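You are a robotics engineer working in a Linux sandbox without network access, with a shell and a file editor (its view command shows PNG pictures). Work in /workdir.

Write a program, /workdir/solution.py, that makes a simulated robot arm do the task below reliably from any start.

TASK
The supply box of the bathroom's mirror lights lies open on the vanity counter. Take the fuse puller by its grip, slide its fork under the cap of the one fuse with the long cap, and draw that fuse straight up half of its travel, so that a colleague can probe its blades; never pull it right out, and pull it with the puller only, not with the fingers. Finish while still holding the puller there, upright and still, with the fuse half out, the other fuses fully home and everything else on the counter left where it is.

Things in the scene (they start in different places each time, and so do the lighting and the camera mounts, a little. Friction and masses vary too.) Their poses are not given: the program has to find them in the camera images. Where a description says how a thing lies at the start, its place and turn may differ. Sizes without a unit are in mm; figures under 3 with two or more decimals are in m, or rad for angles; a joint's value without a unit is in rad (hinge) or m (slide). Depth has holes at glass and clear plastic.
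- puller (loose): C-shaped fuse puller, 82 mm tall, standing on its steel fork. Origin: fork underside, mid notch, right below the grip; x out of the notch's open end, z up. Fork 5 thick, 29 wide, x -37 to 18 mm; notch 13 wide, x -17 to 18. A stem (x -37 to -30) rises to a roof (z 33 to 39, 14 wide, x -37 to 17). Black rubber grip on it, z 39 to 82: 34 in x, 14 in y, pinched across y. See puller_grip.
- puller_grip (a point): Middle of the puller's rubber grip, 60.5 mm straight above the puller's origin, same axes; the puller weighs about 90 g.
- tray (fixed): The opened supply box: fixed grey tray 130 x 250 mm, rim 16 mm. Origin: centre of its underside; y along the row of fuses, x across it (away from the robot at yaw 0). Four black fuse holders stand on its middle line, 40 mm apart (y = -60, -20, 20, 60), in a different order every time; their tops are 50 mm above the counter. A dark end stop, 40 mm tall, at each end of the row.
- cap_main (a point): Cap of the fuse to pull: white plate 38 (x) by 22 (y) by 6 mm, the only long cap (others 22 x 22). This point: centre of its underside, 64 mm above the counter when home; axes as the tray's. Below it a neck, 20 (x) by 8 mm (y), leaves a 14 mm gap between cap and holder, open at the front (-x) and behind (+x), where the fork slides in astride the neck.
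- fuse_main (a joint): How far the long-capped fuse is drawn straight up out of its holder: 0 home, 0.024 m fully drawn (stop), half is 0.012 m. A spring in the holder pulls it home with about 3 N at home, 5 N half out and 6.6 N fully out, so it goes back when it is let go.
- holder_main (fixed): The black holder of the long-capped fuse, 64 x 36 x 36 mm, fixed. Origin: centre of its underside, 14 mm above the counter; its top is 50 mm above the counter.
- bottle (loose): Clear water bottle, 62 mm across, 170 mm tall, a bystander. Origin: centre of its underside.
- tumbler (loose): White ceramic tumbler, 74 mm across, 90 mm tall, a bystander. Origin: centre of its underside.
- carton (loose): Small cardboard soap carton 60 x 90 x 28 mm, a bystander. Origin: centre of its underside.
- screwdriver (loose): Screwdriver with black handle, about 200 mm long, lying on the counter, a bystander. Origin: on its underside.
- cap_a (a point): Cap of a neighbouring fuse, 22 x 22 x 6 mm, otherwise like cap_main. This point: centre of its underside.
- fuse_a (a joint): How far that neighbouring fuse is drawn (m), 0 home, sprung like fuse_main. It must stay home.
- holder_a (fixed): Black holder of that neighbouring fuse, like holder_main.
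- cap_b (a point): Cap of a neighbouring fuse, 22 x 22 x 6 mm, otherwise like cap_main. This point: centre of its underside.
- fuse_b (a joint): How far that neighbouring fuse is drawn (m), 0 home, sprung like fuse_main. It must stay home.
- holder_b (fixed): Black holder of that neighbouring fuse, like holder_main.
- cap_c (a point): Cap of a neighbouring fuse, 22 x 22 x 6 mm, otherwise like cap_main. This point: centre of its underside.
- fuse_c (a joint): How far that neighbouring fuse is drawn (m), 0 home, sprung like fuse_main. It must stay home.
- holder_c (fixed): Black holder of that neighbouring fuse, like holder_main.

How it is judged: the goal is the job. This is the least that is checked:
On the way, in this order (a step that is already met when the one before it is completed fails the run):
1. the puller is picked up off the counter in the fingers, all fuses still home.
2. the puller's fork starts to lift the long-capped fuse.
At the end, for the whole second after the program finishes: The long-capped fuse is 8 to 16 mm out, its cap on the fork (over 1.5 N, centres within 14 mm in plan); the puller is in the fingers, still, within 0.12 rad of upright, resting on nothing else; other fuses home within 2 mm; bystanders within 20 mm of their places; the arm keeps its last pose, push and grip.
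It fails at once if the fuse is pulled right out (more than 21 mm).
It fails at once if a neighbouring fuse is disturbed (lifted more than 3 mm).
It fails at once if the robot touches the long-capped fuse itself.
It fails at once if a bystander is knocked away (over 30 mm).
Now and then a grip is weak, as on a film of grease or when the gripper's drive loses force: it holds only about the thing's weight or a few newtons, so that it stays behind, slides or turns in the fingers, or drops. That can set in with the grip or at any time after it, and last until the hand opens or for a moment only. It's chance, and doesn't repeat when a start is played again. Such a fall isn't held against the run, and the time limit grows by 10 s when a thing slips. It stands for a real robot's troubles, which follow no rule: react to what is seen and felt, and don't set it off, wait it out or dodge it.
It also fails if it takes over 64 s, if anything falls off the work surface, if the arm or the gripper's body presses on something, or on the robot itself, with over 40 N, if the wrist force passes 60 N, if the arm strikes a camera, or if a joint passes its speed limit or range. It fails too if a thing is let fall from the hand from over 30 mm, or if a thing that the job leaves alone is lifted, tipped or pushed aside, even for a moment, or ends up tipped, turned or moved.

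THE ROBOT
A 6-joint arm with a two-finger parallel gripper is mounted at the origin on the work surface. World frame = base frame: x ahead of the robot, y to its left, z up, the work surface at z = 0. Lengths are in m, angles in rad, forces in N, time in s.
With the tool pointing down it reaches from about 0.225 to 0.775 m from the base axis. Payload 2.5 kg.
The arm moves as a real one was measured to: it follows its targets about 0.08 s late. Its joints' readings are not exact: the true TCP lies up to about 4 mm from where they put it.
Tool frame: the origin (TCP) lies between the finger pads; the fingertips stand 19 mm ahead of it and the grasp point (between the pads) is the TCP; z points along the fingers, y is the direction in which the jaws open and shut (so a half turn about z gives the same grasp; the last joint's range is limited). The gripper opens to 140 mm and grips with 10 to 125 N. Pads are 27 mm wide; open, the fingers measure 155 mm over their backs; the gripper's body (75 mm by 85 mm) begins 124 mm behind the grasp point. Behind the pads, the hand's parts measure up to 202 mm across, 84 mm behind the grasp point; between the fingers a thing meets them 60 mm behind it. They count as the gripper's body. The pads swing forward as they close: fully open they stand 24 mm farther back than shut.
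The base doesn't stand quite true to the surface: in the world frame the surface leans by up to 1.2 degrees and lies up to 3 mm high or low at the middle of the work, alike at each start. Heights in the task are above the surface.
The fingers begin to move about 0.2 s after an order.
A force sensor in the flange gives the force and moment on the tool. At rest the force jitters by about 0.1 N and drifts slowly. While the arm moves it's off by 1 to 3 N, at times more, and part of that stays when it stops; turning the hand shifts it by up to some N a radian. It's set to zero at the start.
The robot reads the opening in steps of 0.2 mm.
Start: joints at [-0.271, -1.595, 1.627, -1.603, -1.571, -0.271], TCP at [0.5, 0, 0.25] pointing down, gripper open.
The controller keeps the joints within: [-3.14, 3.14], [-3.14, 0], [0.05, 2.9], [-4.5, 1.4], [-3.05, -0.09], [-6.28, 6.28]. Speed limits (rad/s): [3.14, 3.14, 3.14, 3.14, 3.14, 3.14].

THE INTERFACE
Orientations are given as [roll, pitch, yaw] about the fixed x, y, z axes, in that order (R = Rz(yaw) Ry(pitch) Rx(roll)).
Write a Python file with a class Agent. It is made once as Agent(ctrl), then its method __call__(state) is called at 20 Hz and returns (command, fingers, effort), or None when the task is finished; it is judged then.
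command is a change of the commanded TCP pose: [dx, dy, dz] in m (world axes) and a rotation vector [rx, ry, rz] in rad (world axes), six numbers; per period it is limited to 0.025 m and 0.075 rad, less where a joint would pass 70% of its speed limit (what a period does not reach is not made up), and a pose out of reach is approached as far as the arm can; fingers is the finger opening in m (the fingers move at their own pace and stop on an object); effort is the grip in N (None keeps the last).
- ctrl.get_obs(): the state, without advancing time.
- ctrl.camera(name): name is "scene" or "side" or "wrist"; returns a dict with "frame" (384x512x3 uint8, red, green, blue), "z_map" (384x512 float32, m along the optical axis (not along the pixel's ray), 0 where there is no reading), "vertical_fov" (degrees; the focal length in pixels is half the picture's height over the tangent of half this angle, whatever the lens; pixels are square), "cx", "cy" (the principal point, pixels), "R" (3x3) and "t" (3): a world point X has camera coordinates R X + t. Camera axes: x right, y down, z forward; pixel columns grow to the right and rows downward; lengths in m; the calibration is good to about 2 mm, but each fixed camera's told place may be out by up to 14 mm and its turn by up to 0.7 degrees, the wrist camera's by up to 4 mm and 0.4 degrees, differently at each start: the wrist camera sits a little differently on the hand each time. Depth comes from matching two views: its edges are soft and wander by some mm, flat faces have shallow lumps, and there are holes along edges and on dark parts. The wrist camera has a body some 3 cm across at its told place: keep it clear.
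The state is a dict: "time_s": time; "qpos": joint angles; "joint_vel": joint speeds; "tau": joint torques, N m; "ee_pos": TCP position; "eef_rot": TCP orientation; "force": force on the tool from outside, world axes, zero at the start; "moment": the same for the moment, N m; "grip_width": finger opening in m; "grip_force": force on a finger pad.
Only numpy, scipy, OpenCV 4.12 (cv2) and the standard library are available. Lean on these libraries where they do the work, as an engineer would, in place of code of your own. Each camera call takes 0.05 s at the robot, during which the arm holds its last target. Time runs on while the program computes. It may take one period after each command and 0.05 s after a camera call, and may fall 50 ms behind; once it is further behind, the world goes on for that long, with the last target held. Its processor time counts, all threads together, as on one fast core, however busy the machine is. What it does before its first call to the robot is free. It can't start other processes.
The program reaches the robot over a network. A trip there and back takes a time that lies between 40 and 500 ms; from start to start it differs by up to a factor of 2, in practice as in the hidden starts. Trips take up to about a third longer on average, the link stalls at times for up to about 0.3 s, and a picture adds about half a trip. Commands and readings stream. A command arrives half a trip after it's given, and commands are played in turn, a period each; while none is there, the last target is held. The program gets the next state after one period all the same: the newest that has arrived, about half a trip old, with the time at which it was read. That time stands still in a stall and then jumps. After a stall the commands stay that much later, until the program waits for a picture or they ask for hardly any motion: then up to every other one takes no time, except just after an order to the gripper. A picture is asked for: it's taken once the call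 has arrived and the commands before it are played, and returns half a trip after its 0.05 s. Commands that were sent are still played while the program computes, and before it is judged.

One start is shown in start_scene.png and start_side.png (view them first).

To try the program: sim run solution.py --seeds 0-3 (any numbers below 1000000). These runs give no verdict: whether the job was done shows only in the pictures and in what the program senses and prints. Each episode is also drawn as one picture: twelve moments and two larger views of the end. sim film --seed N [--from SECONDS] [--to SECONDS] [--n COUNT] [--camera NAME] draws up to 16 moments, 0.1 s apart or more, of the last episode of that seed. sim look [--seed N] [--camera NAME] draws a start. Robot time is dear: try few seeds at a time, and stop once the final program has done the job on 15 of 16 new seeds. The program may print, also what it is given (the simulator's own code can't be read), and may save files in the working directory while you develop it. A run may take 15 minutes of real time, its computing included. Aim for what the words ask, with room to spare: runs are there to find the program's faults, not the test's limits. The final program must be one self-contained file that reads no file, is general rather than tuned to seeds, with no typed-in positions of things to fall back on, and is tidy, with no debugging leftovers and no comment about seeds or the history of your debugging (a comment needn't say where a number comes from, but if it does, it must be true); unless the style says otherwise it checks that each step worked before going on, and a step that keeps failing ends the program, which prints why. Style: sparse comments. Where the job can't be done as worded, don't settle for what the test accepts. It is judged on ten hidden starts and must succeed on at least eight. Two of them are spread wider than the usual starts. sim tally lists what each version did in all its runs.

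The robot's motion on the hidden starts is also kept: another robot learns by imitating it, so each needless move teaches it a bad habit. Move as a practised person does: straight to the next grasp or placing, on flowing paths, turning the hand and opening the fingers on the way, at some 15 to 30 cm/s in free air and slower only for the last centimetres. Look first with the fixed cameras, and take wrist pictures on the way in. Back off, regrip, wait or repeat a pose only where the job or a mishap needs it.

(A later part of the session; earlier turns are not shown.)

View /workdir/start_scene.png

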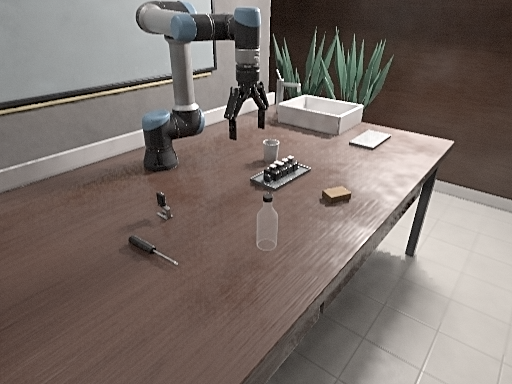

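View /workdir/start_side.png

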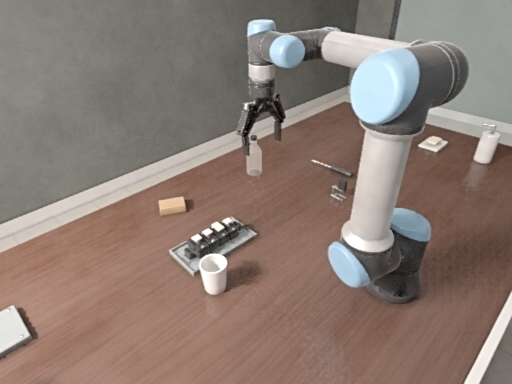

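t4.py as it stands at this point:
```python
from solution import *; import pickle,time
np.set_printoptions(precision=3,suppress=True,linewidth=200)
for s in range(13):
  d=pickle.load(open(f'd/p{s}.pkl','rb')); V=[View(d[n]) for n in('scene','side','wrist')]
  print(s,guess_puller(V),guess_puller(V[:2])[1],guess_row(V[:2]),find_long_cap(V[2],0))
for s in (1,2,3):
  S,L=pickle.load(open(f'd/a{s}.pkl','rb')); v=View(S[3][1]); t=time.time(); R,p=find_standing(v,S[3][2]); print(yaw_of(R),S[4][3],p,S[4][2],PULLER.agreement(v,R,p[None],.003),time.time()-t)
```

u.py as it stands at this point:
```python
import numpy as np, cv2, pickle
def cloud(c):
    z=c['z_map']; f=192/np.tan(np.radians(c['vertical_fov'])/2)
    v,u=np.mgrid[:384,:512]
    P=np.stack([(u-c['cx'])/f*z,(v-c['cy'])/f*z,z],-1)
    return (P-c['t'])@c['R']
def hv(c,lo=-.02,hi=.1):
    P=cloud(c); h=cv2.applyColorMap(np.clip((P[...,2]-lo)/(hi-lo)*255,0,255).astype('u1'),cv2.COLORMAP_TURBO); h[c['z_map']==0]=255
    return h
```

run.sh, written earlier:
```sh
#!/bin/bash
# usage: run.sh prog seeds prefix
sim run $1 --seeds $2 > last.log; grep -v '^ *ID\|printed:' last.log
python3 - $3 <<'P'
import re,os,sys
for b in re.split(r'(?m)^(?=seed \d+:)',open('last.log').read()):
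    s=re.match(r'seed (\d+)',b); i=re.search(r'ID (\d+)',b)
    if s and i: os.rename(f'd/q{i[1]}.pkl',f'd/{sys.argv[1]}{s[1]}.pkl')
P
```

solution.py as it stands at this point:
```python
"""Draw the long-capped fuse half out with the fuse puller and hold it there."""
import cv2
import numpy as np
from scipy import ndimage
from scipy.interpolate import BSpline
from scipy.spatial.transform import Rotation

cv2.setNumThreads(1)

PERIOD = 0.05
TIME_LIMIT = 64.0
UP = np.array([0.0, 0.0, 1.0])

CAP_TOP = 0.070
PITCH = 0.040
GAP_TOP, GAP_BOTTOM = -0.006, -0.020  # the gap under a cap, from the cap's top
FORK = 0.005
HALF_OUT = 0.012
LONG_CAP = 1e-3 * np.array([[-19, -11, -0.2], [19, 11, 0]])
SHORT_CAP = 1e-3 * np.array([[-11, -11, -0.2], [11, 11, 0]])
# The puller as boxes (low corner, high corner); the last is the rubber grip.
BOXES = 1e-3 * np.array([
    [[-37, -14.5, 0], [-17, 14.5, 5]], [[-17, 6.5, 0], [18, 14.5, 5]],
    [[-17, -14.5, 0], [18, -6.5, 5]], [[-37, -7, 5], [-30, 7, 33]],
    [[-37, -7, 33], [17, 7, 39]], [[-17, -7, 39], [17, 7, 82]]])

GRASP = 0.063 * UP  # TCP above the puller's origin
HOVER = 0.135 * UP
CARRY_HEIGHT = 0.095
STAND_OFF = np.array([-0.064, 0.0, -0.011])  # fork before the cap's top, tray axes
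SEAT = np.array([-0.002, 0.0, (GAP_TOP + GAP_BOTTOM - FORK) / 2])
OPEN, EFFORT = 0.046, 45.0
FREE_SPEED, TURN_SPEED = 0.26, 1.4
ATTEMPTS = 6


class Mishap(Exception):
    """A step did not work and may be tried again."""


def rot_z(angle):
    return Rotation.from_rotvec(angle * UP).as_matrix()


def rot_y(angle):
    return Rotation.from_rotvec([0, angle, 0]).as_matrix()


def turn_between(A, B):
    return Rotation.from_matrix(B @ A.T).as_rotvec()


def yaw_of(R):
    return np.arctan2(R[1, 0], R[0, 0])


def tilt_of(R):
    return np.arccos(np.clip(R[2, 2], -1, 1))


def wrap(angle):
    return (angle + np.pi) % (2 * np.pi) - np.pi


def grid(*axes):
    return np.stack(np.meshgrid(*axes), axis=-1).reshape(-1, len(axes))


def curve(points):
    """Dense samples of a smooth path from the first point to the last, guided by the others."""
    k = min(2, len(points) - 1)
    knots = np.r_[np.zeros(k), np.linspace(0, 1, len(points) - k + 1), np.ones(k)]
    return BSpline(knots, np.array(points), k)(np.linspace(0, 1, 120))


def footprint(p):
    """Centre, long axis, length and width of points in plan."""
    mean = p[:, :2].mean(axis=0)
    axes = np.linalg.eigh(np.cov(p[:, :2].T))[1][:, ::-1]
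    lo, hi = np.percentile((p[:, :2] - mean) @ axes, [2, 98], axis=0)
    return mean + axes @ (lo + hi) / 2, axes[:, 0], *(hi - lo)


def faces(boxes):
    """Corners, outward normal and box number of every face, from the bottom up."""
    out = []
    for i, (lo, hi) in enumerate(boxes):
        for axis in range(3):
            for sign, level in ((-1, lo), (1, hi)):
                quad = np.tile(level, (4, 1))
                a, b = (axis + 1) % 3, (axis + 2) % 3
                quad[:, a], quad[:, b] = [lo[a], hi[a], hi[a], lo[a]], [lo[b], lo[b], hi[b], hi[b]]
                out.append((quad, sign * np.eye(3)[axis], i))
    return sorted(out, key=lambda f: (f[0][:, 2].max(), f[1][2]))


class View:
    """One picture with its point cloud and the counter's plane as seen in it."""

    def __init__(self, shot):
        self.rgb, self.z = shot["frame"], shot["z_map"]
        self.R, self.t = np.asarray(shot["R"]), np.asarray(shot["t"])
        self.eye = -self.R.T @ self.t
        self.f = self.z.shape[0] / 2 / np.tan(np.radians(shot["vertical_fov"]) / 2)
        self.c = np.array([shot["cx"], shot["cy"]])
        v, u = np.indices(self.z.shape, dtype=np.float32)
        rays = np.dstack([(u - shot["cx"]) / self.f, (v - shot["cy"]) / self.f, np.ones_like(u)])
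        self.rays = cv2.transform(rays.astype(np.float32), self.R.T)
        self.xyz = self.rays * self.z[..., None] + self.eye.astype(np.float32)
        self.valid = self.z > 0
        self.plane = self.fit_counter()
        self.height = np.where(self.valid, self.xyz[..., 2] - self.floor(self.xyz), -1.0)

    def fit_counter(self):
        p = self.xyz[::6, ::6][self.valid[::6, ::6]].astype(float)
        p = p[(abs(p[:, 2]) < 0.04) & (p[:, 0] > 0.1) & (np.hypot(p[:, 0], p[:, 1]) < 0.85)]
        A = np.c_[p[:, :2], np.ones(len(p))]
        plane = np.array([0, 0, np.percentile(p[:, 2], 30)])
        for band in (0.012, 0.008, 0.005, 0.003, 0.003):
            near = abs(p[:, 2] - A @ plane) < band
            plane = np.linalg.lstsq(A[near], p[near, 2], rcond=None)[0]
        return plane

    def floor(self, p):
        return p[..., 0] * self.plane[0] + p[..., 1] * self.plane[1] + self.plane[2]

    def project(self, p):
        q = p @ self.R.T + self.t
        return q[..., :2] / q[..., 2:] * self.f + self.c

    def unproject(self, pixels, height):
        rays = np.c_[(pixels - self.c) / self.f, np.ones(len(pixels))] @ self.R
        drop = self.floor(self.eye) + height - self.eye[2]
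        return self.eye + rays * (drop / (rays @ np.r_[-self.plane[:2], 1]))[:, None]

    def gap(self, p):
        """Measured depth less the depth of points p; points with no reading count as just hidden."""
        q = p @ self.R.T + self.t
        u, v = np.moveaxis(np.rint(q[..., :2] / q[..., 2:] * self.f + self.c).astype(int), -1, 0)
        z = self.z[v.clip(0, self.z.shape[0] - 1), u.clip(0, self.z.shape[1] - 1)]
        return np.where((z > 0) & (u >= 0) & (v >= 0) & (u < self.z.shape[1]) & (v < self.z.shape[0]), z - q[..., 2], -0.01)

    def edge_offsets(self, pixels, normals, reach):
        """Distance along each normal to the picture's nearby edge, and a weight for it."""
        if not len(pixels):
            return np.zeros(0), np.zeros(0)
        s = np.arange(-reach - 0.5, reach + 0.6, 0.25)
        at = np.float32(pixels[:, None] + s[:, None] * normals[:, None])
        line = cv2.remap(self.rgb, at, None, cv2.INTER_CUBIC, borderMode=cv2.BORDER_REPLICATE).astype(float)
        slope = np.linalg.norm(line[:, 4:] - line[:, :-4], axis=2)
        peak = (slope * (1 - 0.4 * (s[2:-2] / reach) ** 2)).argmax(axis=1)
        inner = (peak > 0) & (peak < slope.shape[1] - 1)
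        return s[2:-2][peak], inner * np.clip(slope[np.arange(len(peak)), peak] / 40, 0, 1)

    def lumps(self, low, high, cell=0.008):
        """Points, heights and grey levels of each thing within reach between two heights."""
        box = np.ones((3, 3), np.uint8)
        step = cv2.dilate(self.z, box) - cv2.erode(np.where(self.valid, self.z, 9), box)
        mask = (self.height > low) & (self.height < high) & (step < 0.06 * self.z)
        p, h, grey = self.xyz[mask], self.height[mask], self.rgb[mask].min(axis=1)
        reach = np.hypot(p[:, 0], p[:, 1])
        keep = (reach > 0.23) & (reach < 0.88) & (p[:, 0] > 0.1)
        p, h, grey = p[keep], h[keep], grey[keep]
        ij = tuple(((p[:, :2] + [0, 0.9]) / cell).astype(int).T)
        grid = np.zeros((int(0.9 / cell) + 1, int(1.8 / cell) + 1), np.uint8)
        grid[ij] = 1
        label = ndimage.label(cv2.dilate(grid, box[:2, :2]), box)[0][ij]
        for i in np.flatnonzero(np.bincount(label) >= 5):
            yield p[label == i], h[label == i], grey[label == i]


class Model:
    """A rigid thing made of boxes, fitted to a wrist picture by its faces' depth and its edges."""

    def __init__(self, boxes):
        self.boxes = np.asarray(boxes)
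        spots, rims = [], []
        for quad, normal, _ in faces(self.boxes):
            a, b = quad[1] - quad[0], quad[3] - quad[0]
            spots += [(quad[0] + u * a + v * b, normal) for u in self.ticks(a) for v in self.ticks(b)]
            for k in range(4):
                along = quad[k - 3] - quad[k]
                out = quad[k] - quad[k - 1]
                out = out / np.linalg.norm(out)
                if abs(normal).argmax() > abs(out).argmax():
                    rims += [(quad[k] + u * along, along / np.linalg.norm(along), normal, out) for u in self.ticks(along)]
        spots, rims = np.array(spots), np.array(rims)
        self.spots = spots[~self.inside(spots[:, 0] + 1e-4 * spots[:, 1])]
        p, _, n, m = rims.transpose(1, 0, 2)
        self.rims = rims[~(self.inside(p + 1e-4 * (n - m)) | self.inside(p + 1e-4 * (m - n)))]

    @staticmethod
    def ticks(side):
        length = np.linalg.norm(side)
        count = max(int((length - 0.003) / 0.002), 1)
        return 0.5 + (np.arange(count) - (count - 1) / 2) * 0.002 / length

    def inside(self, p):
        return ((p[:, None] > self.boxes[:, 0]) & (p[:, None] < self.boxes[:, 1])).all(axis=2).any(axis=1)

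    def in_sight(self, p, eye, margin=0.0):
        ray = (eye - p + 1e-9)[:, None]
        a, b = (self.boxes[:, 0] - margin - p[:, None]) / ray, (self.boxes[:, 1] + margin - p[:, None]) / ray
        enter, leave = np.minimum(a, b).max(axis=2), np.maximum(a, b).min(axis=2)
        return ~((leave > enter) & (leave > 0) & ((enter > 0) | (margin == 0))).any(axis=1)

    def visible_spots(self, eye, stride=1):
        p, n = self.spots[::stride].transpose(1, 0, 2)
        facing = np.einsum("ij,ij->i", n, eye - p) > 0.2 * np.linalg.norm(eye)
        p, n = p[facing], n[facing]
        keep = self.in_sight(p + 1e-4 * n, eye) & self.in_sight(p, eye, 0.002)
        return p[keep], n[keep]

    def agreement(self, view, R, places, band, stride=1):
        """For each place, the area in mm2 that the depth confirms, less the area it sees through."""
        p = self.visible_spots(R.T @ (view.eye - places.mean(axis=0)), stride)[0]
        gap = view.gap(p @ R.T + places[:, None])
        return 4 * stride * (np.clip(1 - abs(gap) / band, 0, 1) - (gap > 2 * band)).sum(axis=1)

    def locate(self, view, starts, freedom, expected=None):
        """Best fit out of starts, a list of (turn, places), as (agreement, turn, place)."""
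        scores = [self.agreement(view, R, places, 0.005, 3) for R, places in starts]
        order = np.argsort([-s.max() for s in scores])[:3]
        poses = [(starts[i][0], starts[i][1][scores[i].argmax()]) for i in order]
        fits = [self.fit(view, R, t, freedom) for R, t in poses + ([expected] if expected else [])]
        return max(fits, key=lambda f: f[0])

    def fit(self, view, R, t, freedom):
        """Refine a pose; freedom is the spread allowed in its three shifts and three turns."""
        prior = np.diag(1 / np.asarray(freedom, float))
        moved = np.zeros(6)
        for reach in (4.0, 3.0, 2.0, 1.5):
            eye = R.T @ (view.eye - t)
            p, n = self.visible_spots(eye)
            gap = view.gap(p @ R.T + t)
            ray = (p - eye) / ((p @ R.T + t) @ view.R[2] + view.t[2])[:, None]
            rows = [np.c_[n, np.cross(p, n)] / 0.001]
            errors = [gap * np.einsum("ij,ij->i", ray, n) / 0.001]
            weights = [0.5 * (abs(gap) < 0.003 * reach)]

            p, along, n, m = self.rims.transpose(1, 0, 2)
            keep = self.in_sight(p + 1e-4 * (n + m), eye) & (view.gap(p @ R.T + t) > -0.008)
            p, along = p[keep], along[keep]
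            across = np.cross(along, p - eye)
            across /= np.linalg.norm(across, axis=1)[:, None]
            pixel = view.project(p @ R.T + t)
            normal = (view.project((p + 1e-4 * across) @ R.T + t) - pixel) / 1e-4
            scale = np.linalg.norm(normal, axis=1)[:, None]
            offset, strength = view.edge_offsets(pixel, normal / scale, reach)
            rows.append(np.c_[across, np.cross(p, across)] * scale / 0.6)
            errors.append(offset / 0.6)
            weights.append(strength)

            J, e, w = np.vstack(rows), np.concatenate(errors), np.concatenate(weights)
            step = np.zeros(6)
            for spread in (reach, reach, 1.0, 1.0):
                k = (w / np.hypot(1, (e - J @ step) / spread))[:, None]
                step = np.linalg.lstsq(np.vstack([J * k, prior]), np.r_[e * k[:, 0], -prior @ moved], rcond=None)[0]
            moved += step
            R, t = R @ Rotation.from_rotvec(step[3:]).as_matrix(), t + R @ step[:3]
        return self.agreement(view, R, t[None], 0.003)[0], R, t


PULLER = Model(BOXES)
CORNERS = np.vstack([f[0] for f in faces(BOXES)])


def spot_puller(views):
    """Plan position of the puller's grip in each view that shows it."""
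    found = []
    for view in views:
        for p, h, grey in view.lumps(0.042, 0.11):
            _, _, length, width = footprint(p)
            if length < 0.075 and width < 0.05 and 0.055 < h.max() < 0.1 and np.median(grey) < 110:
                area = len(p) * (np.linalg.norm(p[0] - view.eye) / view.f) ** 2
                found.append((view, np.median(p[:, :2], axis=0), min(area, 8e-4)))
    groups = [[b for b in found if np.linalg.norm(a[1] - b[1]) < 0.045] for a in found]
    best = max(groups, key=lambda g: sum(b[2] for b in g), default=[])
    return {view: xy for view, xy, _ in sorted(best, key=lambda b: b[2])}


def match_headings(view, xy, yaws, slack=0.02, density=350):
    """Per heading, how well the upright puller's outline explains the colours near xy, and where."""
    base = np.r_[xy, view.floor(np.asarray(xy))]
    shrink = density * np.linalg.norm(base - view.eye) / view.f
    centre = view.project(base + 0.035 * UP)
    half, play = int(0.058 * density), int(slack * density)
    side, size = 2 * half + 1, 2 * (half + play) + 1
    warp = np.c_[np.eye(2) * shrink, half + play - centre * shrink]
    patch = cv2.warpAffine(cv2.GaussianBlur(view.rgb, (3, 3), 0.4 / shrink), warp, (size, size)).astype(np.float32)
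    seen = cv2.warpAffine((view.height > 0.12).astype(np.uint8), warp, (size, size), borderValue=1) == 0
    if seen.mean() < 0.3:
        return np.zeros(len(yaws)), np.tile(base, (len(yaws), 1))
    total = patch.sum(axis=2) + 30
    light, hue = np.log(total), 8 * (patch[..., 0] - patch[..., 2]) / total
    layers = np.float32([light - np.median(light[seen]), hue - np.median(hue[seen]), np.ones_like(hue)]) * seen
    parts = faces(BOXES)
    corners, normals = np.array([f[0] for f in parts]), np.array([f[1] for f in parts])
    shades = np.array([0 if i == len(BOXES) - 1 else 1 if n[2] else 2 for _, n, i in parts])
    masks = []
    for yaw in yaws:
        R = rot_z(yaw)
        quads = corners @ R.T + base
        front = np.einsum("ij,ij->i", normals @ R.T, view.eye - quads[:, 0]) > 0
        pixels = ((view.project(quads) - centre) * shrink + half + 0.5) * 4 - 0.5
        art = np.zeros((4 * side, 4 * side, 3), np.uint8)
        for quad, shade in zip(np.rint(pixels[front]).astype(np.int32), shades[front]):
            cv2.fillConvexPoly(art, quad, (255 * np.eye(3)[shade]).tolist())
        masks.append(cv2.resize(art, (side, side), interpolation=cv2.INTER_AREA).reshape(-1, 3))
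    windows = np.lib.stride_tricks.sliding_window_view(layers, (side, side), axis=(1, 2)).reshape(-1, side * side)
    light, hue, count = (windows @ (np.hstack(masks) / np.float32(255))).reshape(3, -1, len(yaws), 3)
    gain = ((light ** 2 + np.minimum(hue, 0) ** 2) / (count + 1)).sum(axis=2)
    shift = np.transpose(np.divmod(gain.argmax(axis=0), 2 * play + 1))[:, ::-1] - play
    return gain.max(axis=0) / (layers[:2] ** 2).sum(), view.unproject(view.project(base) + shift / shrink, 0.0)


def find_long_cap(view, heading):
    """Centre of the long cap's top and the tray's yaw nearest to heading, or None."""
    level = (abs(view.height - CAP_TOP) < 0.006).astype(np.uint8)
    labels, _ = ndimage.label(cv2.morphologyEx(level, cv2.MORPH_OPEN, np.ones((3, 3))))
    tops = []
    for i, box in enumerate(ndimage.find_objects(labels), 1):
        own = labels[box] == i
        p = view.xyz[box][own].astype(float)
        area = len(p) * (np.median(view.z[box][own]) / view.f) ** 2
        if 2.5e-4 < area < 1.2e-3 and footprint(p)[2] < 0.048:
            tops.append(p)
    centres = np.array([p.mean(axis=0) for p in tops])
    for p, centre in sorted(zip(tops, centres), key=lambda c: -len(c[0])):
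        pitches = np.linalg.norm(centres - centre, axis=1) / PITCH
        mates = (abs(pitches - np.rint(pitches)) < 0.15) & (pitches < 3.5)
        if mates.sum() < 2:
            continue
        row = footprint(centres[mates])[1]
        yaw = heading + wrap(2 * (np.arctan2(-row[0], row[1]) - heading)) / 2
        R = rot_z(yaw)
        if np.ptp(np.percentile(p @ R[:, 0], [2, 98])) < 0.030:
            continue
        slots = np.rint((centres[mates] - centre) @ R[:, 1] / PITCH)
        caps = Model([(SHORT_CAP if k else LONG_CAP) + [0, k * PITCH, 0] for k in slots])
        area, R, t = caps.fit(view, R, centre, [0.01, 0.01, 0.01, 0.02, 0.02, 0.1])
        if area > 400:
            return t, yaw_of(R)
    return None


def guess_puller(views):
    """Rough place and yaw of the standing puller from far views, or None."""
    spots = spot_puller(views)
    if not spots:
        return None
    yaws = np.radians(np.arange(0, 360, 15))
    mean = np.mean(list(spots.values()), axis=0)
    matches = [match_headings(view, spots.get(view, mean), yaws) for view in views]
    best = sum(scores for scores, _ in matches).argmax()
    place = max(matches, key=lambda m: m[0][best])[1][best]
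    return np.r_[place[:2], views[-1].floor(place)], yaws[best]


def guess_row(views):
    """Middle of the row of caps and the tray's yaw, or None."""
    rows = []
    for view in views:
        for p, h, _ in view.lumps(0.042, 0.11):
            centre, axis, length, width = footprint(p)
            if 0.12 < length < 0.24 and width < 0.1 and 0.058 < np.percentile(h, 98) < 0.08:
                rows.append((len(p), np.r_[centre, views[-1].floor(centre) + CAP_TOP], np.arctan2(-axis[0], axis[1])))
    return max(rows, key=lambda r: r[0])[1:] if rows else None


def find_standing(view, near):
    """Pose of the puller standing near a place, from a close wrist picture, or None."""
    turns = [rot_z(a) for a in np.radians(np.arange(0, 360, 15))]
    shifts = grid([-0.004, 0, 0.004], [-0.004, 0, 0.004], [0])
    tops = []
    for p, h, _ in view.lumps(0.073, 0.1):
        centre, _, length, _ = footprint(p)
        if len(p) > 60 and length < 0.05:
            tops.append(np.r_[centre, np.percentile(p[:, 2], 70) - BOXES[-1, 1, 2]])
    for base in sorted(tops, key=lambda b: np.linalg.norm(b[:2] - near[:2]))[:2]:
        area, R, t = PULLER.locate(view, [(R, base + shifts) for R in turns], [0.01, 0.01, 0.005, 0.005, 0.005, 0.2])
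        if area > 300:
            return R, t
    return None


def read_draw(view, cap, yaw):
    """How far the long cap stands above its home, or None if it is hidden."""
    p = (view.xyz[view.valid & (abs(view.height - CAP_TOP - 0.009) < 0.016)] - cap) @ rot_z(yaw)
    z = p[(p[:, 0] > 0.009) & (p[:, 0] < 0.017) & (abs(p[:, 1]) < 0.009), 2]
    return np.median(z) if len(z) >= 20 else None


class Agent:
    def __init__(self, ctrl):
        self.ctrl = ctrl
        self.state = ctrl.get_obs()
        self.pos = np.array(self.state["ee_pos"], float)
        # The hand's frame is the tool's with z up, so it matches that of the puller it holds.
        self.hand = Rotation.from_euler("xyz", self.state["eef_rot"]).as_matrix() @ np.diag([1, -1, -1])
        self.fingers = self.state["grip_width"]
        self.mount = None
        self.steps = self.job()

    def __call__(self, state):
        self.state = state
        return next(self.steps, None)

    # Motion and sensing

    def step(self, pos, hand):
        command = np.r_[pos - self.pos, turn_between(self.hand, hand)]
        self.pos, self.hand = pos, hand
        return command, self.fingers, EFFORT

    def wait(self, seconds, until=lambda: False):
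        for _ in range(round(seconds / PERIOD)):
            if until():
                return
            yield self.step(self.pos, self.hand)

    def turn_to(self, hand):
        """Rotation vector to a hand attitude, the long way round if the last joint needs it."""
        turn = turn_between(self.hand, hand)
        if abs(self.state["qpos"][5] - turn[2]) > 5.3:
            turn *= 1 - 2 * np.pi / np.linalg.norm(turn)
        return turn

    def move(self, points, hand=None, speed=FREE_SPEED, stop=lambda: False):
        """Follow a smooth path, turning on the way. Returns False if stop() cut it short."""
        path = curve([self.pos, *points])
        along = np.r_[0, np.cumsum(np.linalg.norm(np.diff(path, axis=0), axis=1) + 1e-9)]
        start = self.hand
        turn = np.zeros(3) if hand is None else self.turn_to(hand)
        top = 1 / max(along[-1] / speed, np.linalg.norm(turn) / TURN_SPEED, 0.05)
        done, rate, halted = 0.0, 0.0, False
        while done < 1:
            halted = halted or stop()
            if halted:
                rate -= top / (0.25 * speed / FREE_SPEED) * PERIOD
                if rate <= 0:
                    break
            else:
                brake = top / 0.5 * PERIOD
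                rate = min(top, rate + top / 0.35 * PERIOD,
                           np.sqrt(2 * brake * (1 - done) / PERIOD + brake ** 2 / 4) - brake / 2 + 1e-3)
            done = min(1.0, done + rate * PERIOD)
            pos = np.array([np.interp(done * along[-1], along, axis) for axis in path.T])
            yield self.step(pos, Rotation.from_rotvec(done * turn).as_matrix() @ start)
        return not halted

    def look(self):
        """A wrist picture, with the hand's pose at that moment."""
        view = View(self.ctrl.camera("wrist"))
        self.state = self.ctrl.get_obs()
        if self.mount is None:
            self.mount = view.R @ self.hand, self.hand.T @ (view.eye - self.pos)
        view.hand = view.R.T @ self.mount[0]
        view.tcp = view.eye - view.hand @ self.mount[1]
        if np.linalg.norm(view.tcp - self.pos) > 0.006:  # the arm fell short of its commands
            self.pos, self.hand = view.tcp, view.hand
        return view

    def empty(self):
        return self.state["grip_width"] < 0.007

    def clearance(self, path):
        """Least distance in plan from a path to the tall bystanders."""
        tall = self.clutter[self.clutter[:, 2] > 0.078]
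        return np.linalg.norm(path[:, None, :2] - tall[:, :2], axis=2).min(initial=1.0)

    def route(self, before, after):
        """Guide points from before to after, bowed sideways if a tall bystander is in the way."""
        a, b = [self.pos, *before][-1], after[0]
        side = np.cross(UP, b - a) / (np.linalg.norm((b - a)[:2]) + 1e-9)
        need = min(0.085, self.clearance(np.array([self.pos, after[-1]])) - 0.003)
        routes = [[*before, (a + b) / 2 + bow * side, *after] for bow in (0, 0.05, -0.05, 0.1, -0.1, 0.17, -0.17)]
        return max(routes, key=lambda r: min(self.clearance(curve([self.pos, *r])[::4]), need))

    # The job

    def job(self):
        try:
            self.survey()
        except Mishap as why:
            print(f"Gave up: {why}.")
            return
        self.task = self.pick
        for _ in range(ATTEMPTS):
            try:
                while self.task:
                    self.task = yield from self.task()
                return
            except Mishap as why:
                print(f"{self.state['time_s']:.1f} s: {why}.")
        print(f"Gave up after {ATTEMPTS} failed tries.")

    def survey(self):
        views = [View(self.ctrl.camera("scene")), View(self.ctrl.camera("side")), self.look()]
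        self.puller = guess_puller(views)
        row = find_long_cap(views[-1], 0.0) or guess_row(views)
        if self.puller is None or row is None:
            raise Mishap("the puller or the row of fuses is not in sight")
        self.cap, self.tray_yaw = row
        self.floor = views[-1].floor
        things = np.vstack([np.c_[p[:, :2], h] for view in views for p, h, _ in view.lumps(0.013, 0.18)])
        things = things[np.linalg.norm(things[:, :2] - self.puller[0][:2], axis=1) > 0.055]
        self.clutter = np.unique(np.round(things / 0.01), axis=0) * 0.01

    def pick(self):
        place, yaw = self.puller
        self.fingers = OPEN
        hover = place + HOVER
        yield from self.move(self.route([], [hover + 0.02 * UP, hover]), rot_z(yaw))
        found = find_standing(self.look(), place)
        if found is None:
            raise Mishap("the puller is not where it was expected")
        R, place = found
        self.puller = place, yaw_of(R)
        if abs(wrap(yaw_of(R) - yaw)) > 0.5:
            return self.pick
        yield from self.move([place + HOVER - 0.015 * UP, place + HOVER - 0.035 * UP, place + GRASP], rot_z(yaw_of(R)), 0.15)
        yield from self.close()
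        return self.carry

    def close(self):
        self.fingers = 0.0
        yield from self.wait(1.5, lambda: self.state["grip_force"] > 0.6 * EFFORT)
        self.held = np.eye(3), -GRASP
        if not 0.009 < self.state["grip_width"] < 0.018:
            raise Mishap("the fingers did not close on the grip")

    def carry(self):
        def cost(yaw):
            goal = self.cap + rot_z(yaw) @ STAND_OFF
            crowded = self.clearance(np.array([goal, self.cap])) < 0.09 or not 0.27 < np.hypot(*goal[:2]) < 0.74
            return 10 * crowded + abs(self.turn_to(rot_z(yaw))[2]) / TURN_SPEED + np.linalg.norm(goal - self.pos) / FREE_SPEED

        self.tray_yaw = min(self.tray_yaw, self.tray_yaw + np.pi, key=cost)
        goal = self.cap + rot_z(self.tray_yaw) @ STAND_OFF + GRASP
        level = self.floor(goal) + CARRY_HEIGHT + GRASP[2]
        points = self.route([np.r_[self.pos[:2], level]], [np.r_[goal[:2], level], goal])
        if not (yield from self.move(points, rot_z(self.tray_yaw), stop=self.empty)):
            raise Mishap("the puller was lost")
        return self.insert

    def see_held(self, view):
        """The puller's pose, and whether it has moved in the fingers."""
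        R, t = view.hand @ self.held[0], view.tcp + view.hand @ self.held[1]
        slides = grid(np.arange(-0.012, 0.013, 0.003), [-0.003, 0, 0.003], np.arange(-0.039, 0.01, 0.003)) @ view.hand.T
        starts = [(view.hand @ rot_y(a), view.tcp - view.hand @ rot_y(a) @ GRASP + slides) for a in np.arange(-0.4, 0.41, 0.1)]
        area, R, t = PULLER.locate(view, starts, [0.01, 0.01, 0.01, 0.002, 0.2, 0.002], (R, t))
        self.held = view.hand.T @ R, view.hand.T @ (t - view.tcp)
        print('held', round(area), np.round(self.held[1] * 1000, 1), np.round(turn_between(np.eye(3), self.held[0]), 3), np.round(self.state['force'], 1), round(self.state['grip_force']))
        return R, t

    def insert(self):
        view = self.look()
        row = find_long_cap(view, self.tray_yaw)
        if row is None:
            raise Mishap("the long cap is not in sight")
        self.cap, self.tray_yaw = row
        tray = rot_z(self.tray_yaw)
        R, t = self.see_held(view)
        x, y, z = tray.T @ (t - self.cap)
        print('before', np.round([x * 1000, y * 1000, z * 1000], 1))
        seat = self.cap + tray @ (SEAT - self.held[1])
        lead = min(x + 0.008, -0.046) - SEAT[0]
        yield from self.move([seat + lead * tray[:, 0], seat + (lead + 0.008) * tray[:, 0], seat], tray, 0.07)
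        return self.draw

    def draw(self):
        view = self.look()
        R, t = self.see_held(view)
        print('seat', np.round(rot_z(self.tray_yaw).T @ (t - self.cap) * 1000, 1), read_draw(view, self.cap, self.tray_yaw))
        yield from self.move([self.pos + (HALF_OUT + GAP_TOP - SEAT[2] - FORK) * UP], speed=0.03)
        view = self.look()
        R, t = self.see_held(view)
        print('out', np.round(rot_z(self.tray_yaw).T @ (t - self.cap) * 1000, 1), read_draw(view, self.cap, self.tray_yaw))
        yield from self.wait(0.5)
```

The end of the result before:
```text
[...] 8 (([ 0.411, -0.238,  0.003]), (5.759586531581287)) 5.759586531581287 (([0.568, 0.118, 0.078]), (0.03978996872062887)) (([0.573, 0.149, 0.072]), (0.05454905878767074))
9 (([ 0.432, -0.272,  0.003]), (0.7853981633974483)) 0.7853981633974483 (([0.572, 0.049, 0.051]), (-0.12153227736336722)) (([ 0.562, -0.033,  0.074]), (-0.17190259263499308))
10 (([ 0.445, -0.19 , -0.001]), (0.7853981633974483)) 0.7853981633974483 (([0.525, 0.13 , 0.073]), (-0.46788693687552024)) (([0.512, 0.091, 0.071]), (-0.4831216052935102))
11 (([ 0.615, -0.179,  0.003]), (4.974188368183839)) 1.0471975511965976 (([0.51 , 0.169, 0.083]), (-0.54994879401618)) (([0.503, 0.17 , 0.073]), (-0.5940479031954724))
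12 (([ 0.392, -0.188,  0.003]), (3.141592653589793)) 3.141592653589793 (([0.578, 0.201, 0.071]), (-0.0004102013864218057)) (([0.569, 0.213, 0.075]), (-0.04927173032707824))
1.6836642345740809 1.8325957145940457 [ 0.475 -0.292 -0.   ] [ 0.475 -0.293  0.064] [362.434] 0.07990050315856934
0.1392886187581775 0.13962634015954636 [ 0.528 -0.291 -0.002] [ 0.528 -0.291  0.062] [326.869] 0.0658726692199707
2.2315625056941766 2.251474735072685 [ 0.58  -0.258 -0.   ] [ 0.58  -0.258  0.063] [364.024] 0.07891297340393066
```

```bash
cd /workdir; python3 - <<'E'
t=open('solution.py').read()
t=t.replace("return self.agreement(view, R, t[None], 0.003)[0], R, t","outline = 4 * strength @ (abs(offset) < 0.8)\n        return self.agreement(view, R, t[None], 0.003)[0] + outline, R, t")
t=t.replace("""    turns = [rot_z(a) for a in np.radians(np.arange(0, 360, 15))]
    shifts = grid([-0.004, 0, 0.004], [-0.004, 0, 0.004], [0])""","""    yaws = np.radians(np.arange(0, 360, 8))
    shifts = grid([-0.002, 0, 0.002], [-0.002, 0, 0.002], [0])""")
t=t.replace("""        area, R, t = PULLER.locate(view, [(R, base + shifts) for R in turns], [0.01, 0.01, 0.005, 0.005, 0.005, 0.2])
        if area > 300:""","""        scores, places = match_headings(view, base[:2], yaws, 0.007, 600)
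        outlined = rot_z(yaws[scores.argmax()]), places[scores.argmax()]
        starts = [(rot_z(yaw), base + shifts) for yaw in yaws]
        area, R, t = PULLER.locate(view, starts, [0.01, 0.01, 0.005, 0.005, 0.005, 0.2], outlined)
        print('standing', round(area), np.round(t, 4), round(yaw_of(R), 3))
        if area > 450:""")
open('solution.py','w').write(t)
E
python3 t4.py | tail -6;  cat solution.py rec.py > dev.py; ./run.sh dev.py 0-3 b
```

```text
standing 1076 [ 0.476 -0.294  0.   ] 1.83
1.8301195885656867 1.8325957145940457 [ 0.476 -0.294  0.   ] [ 0.475 -0.293  0.064] [343.627] 0.12180685997009277
standing 989 [ 0.528 -0.291 -0.002] 0.134
0.13375538023709305 0.13962634015954636 [ 0.528 -0.291 -0.002] [ 0.528 -0.291  0.062] [282.668] 0.12397980690002441
standing 1072 [ 0.58  -0.258 -0.001] 2.225
2.2253907263738752 2.251474735072685 [ 0.58  -0.257 -0.   ] [ 0.58  -0.258  0.063] [344.333] 0.12226343154907227
seed 0: ran (11.67 s, 0.38 s of it while the program computed)
  peaks (forces smoothed over 0.04 s; joint_speed as a share of its limit): {'wrist_N': 6.55, 'joint_speed': 0.19}
    standing 1001 [ 4.917e-01 -2.693e-01  2.000e-04] -1.157
    held 628 [ -0.5  -0.1 -62.7] [-0.003  0.015  0.   ] [ 2.  -1.1 -1.2] 44
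    before [-65.2  -0.9  -9.8]
    held 689 [  0.4   0.1 -62.5] [-0.002  0.004  0.002] [ 2.9 -0.6 -1.1] 44
    seat [ -1.7   0.2 -15.4] 0.0010186184276065186
    held 594 [  1.3   0.1 -62.2] [-0.001 -0.023  0.001] [ 3.6 -1.4 -6.8] 44
    out [-0.6  0.2  0.7] 0.011544739090295728
seed 1: ran (12.42 s, 0.38 s of it while the program computed)
  peaks (forces smoothed over 0.04 s; joint_speed as a share of its limit): {'wrist_N': 6.29, 'joint_speed': 0.58}
    standing 1014 [ 4.757e-01 -2.935e-01  1.000e-04] 1.842
    held 848 [ -0.1   2.3 -63.1] [ 0.001  0.003 -0.   ] [ 1.7  2.1 -0.7] 44
    before [-64.    2.5 -10.9]
    held 725 [ -1.1   2.5 -63.2] [0.001 0.015 0.   ] [ 1.3  2.8 -0.7] 44
    seat [ -3.4   0.2 -15.7] 0.0019182883245383864
    held 684 [  2.    2.5 -63.3] [ 0.001 -0.028  0.001] [ 3.3  2.2 -6.3] 44
    out [-0.2  0.3  0.1] 0.011737855528060115
seed 2: ran (12.55 s, 0.33 s of it while the program computed)
  peaks (forces smoothed over 0.04 s; joint_speed as a share of its limit): {'wrist_N': 6.29, 'joint_speed': 0.19}
    standing 945 [ 0.5279 -0.291  -0.0015] 0.143
    held 740 [  0.8  -0.9 -63.2] [-0.003  0.004  0.   ] [-0.1 -0.2 -0.8] 23
    before [-63.7  -2.1 -11.5]
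    held 747 [ -0.1  -0.7 -63.1] [ 0.001  0.027 -0.001] [ 0.1 -0.7 -1.5] 23
    seat [ -3.3   0.2 -15.5] 0.001133415735305565
    held 662 [  2.5  -0.5 -65.2] [-0.002 -0.026  0.   ] [ 1.5 -1.  -6.8] 48
    out [-0.6  0.4 -1.7] 0.009440857804359213
seed 3: ran (11.95 s, 0.31 s of it while the program computed)
  peaks (forces smoothed over 0.04 s; joint_speed as a share of its limit): {'wrist_N': 6.44, 'joint_speed': 0.54}
    standing 1089 [ 5.801e-01 -2.577e-01 -5.000e-04] 2.223
    held 694 [  0.2  -0.5 -62.1] [-0.005 -0.002  0.001] [-2.4 -3.  -1.8] 44
    before [-61.6  -0.6 -10.9]
    held 627 [  0.4   0.2 -61.3] [-0.004  0.001  0.   ] [-2.2 -2.8 -2. ] 44
    seat [ -2.3   0.7 -14.7] -5.899447744564523e-05
    held 726 [  1.1   0.2 -61.6] [-0.004 -0.01   0.001] [-1.7 -3.1 -7. ] 44
    out [-0.7  0.6  0.8] 0.011029346997087436
seed 0 drawn, picture: /workdir/pics/film_20_0.png
seed 1 drawn, picture: /workdir/pics/film_20_1.png
seed 2 drawn, picture: /workdir/pics/film_20_2.png
seed 3 drawn, picture: /workdir/pics/film_20_3.png
4 run
```

```bash
cd /workdir; cat > lg.py <<'E'
import pickle,sys,numpy as np
np.set_printoptions(precision=1,suppress=True,linewidth=200)
S,L=pickle.load(open(f'd/{sys.argv[1]}.pkl','rb')); a,b,k=map(float,sys.argv[2:5])
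print([round(s[4]['time_s'],2) for s in S])
for st,p,f in [l for l in L if a<=l[0]['time_s']<=b][::int(k)]: print('%.2f'%st['time_s'],p*1000,(st['ee_pos']-p)*1000,st['force'],'%.0f w%.1f g%.1f'%(f*1000,st['grip_width']*1000,st['grip_force']))
E
python3 lg.py b2 3 13 3
python3 - <<'E'
from u import *
rows=[]
for s in (0,2):
  S,L=pickle.load(open(f'd/b{s}.pkl','rb'))
  z=lambda a:cv2.resize(a[150:260,250:330],None,fx=5,fy=5,interpolation=cv2.INTER_CUBIC)
  rows.append(np.hstack([x for i in (5,6) for x in (z(S[i][1]['frame'][...,::-1]),z(hv(S[i][1],.04,.12)))]+[z(hv(S[4][1],.045,.06)[-0:][np.r_[300:384,0:300]])]))
cv2.imwrite('v.png',np.vstack(rows))
E
```

View /workdir/v.png

View /workdir/pics/film_20_2.png

```text
[0.26, 0.63, 1.01, 3.14, 7.17, 8.97, 10.44]
3.25 [ 526.4 -294.9  132.2] [-0.3 -0.8  3.1] [ 0.3 -0.7  0.1] 46 w46.0 g0.0
3.40 [ 527.5 -292.1  119.7] [-1.4 -3.6 15.6] [ 0.1 -0.6 -0.1] 46 w46.0 g0.0
3.53 [ 527.9 -291.    98.4] [-1.7 -4.6 36.3] [ 0.7 -0.8  0.7] 46 w46.0 g0.0
3.71 [ 527.9 -291.    79.4] [-0.7 -2.3 45.7] [-0.2 -0.6  1. ] 46 w46.0 g0.0
3.85 [ 527.9 -291.    67.2] [ 0.1 -0.3 41.5] [-0.1  0.1  2.3] 46 w46.0 g0.0
4.01 [ 527.9 -291.    61.7] [-0.   0.  24.9] [ 1.3  0.5 -0.6] 46 w46.0 g0.0
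4.15 [ 527.9 -291.    61.5] [-0.1  0.1 10.7] [-0.7 -0.2 -0.2] 0 w46.0 g0.0
4.29 [ 527.9 -291.    61.5] [-0.1  0.   2.4] [ 0.8  0.4 -0.4] 0 w46.0 g0.0
4.46 [ 527.9 -291.    61.5] [-0.1  0.  -0.1] [0.9 0.3 0.8] 0 w46.0 g0.0
4.61 [ 527.9 -291.    61.5] [-0.  0. -0.] [1.1 0.2 0.8] 0 w34.0 g0.0
4.76 [ 527.9 -291.    67. ] [ 0.2 -0.2 -5.4] [ 1.9 -0.1  2.5] 0 w12.7 g44.0
4.91 [ 527.7 -289.    89.2] [  0.3  -2.1 -27.6] [1.5 0.6 2.5] 0 w12.7 g44.2
5.04 [ 526.5 -277.1  124.2] [  1.2 -13.8 -61.7] [ 0.3  0.3 -2.5] 0 w13.1 g24.2
5.21 [ 523.8 -249.   150.2] [  3.8 -41.  -71.9] [-0.3 -1.  -3.2] 0 w13.3 g23.2
5.33 [ 520.1 -211.4  158.9] [  7.1 -74.4 -57.5] [ 0.8 -0.7 -2.3] 0 w13.3 g23.2
5.48 [ 516.3 -172.6  159. ] [  9.4 -94.1 -22.5] [-0.6 -0.4 -0.5] 0 w13.3 g23.2
5.66 [ 512.4 -133.8  159. ] [  9.4 -93.5  -2.3] [-0.1 -0.7 -1.2] 0 w13.3 g23.2
5.81 [508.6 -95.  159. ] [  9.3 -93.5   0. ] [ 0.4 -0.2 -2.3] 0 w13.3 g23.2
5.96 [504.8 -56.2 159. ] [  9.3 -93.5  -0.1] [-1.   0.3 -1.7] 0 w13.3 g23.2
6.09 [501.  -17.4 158.7] [  9.7 -97.8   0.3] [-0.9 -0.6 -1. ] 0 w13.3 g23.2
6.26 [497.3  20.1 153.8] [  9.1 -92.1   5.2] [ 0.2 -2.2 -1. ] 0 w13.3 g23.2
6.41 [494.8  45.1 141.5] [  7.8 -78.3  17.4] [-0.3 -0.7 -1.5] 0 w13.3 g23.2
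6.56 [494.1  52.7 127.3] [  4.8 -47.5  29.1] [ 1.2 -0.5 -1.5] 0 w13.3 g23.2
6.67 [494.   53.1 122.7] [  2.5 -24.   27.8] [-0.8 -0.4 -1.7] 0 w13.3 g23.2
7.34 [496.8  53.8 121.7] [-2.8 -0.7  0.9] [-0.7 -0.4 -0.9] 0 w13.3 g23.2
7.50 [503.9  55.1 119.8] [-9.9 -2.   2.8] [-0.6 -0.6 -0.5] 0 w13.3 g23.2
7.65 [514.4  55.2 119.7] [-18.8  -1.6   2.4] [-0.9 -0.8 -0.9] 0 w13.3 g23.2
7.79 [524.9  55.1 119.7] [-24.2  -0.5   0.8] [-1.   0.3 -1.4] 0 w13.3 g23.2
7.93 [535.4  55.1 119.7] [-26.    0.1  -0. ] [-0.7 -0.9 -1. ] 0 w13.3 g23.2
8.09 [545.   55.1 119.7] [-24.5   0.1  -0.1] [-0.5  0.2  0.2] 0 w13.3 g23.2
8.21 [551.6  55.  119.7] [-22.9   0.1  -0.1] [-0.5 -0.2 -1.6] 0 w13.3 g23.2
8.39 [555.   55.  119.7] [-13.8   0.1  -0.1] [ 0.6 -0.3 -1.5] 0 w13.3 g23.2
8.54 [555.5  55.  119.9] [-6.4  0.  -0.4] [ 0.3 -0.3 -1.5] 0 w13.3 g23.2
9.15 [555.5  55.  121.8] [-0.1  0.  -2.2] [ 0.3 -0.8 -1.4] 0 w13.3 g23.2
9.30 [555.5  55.  125.7] [-0.1  0.  -6.1] [ 0.1 -0.8 -1.6] 0 w13.3 g23.2
9.46 [555.5  55.  130.1] [-0.1  0.  -9.4] [ 0.2 -0.5 -0.7] 0 w13.3 g23.2
9.62 [555.5  55.  133.5] [-0.1  0.  -9.9] [-0.3 -0.5 -1.4] 0 w13.3 g23.2
9.77 [555.5  55.  135.5] [-0.2  0.  -7.8] [ 0.9 -0.5 -5.5] 0 w12.4 g47.8
9.91 [555.5  55.  136.2] [-0.3  0.  -6.2] [ 0.7 -0.9 -6.5] 0 w12.4 g47.8
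10.61 [555.5  55.  136.2] [-0.3 -0.  -0.5] [ 1.2 -1.1 -6.8] 0 w12.4 g47.8
10.77 [555.5  55.  136.2] [-0.3 -0.  -0.5] [ 1.2 -1.3 -6.8] 0 w12.4 g47.8
10.92 [555.5  55.  136.2] [-0.3 -0.  -0.5] [ 1.2 -1.2 -6.7] 0 w12.4 g47.8
```

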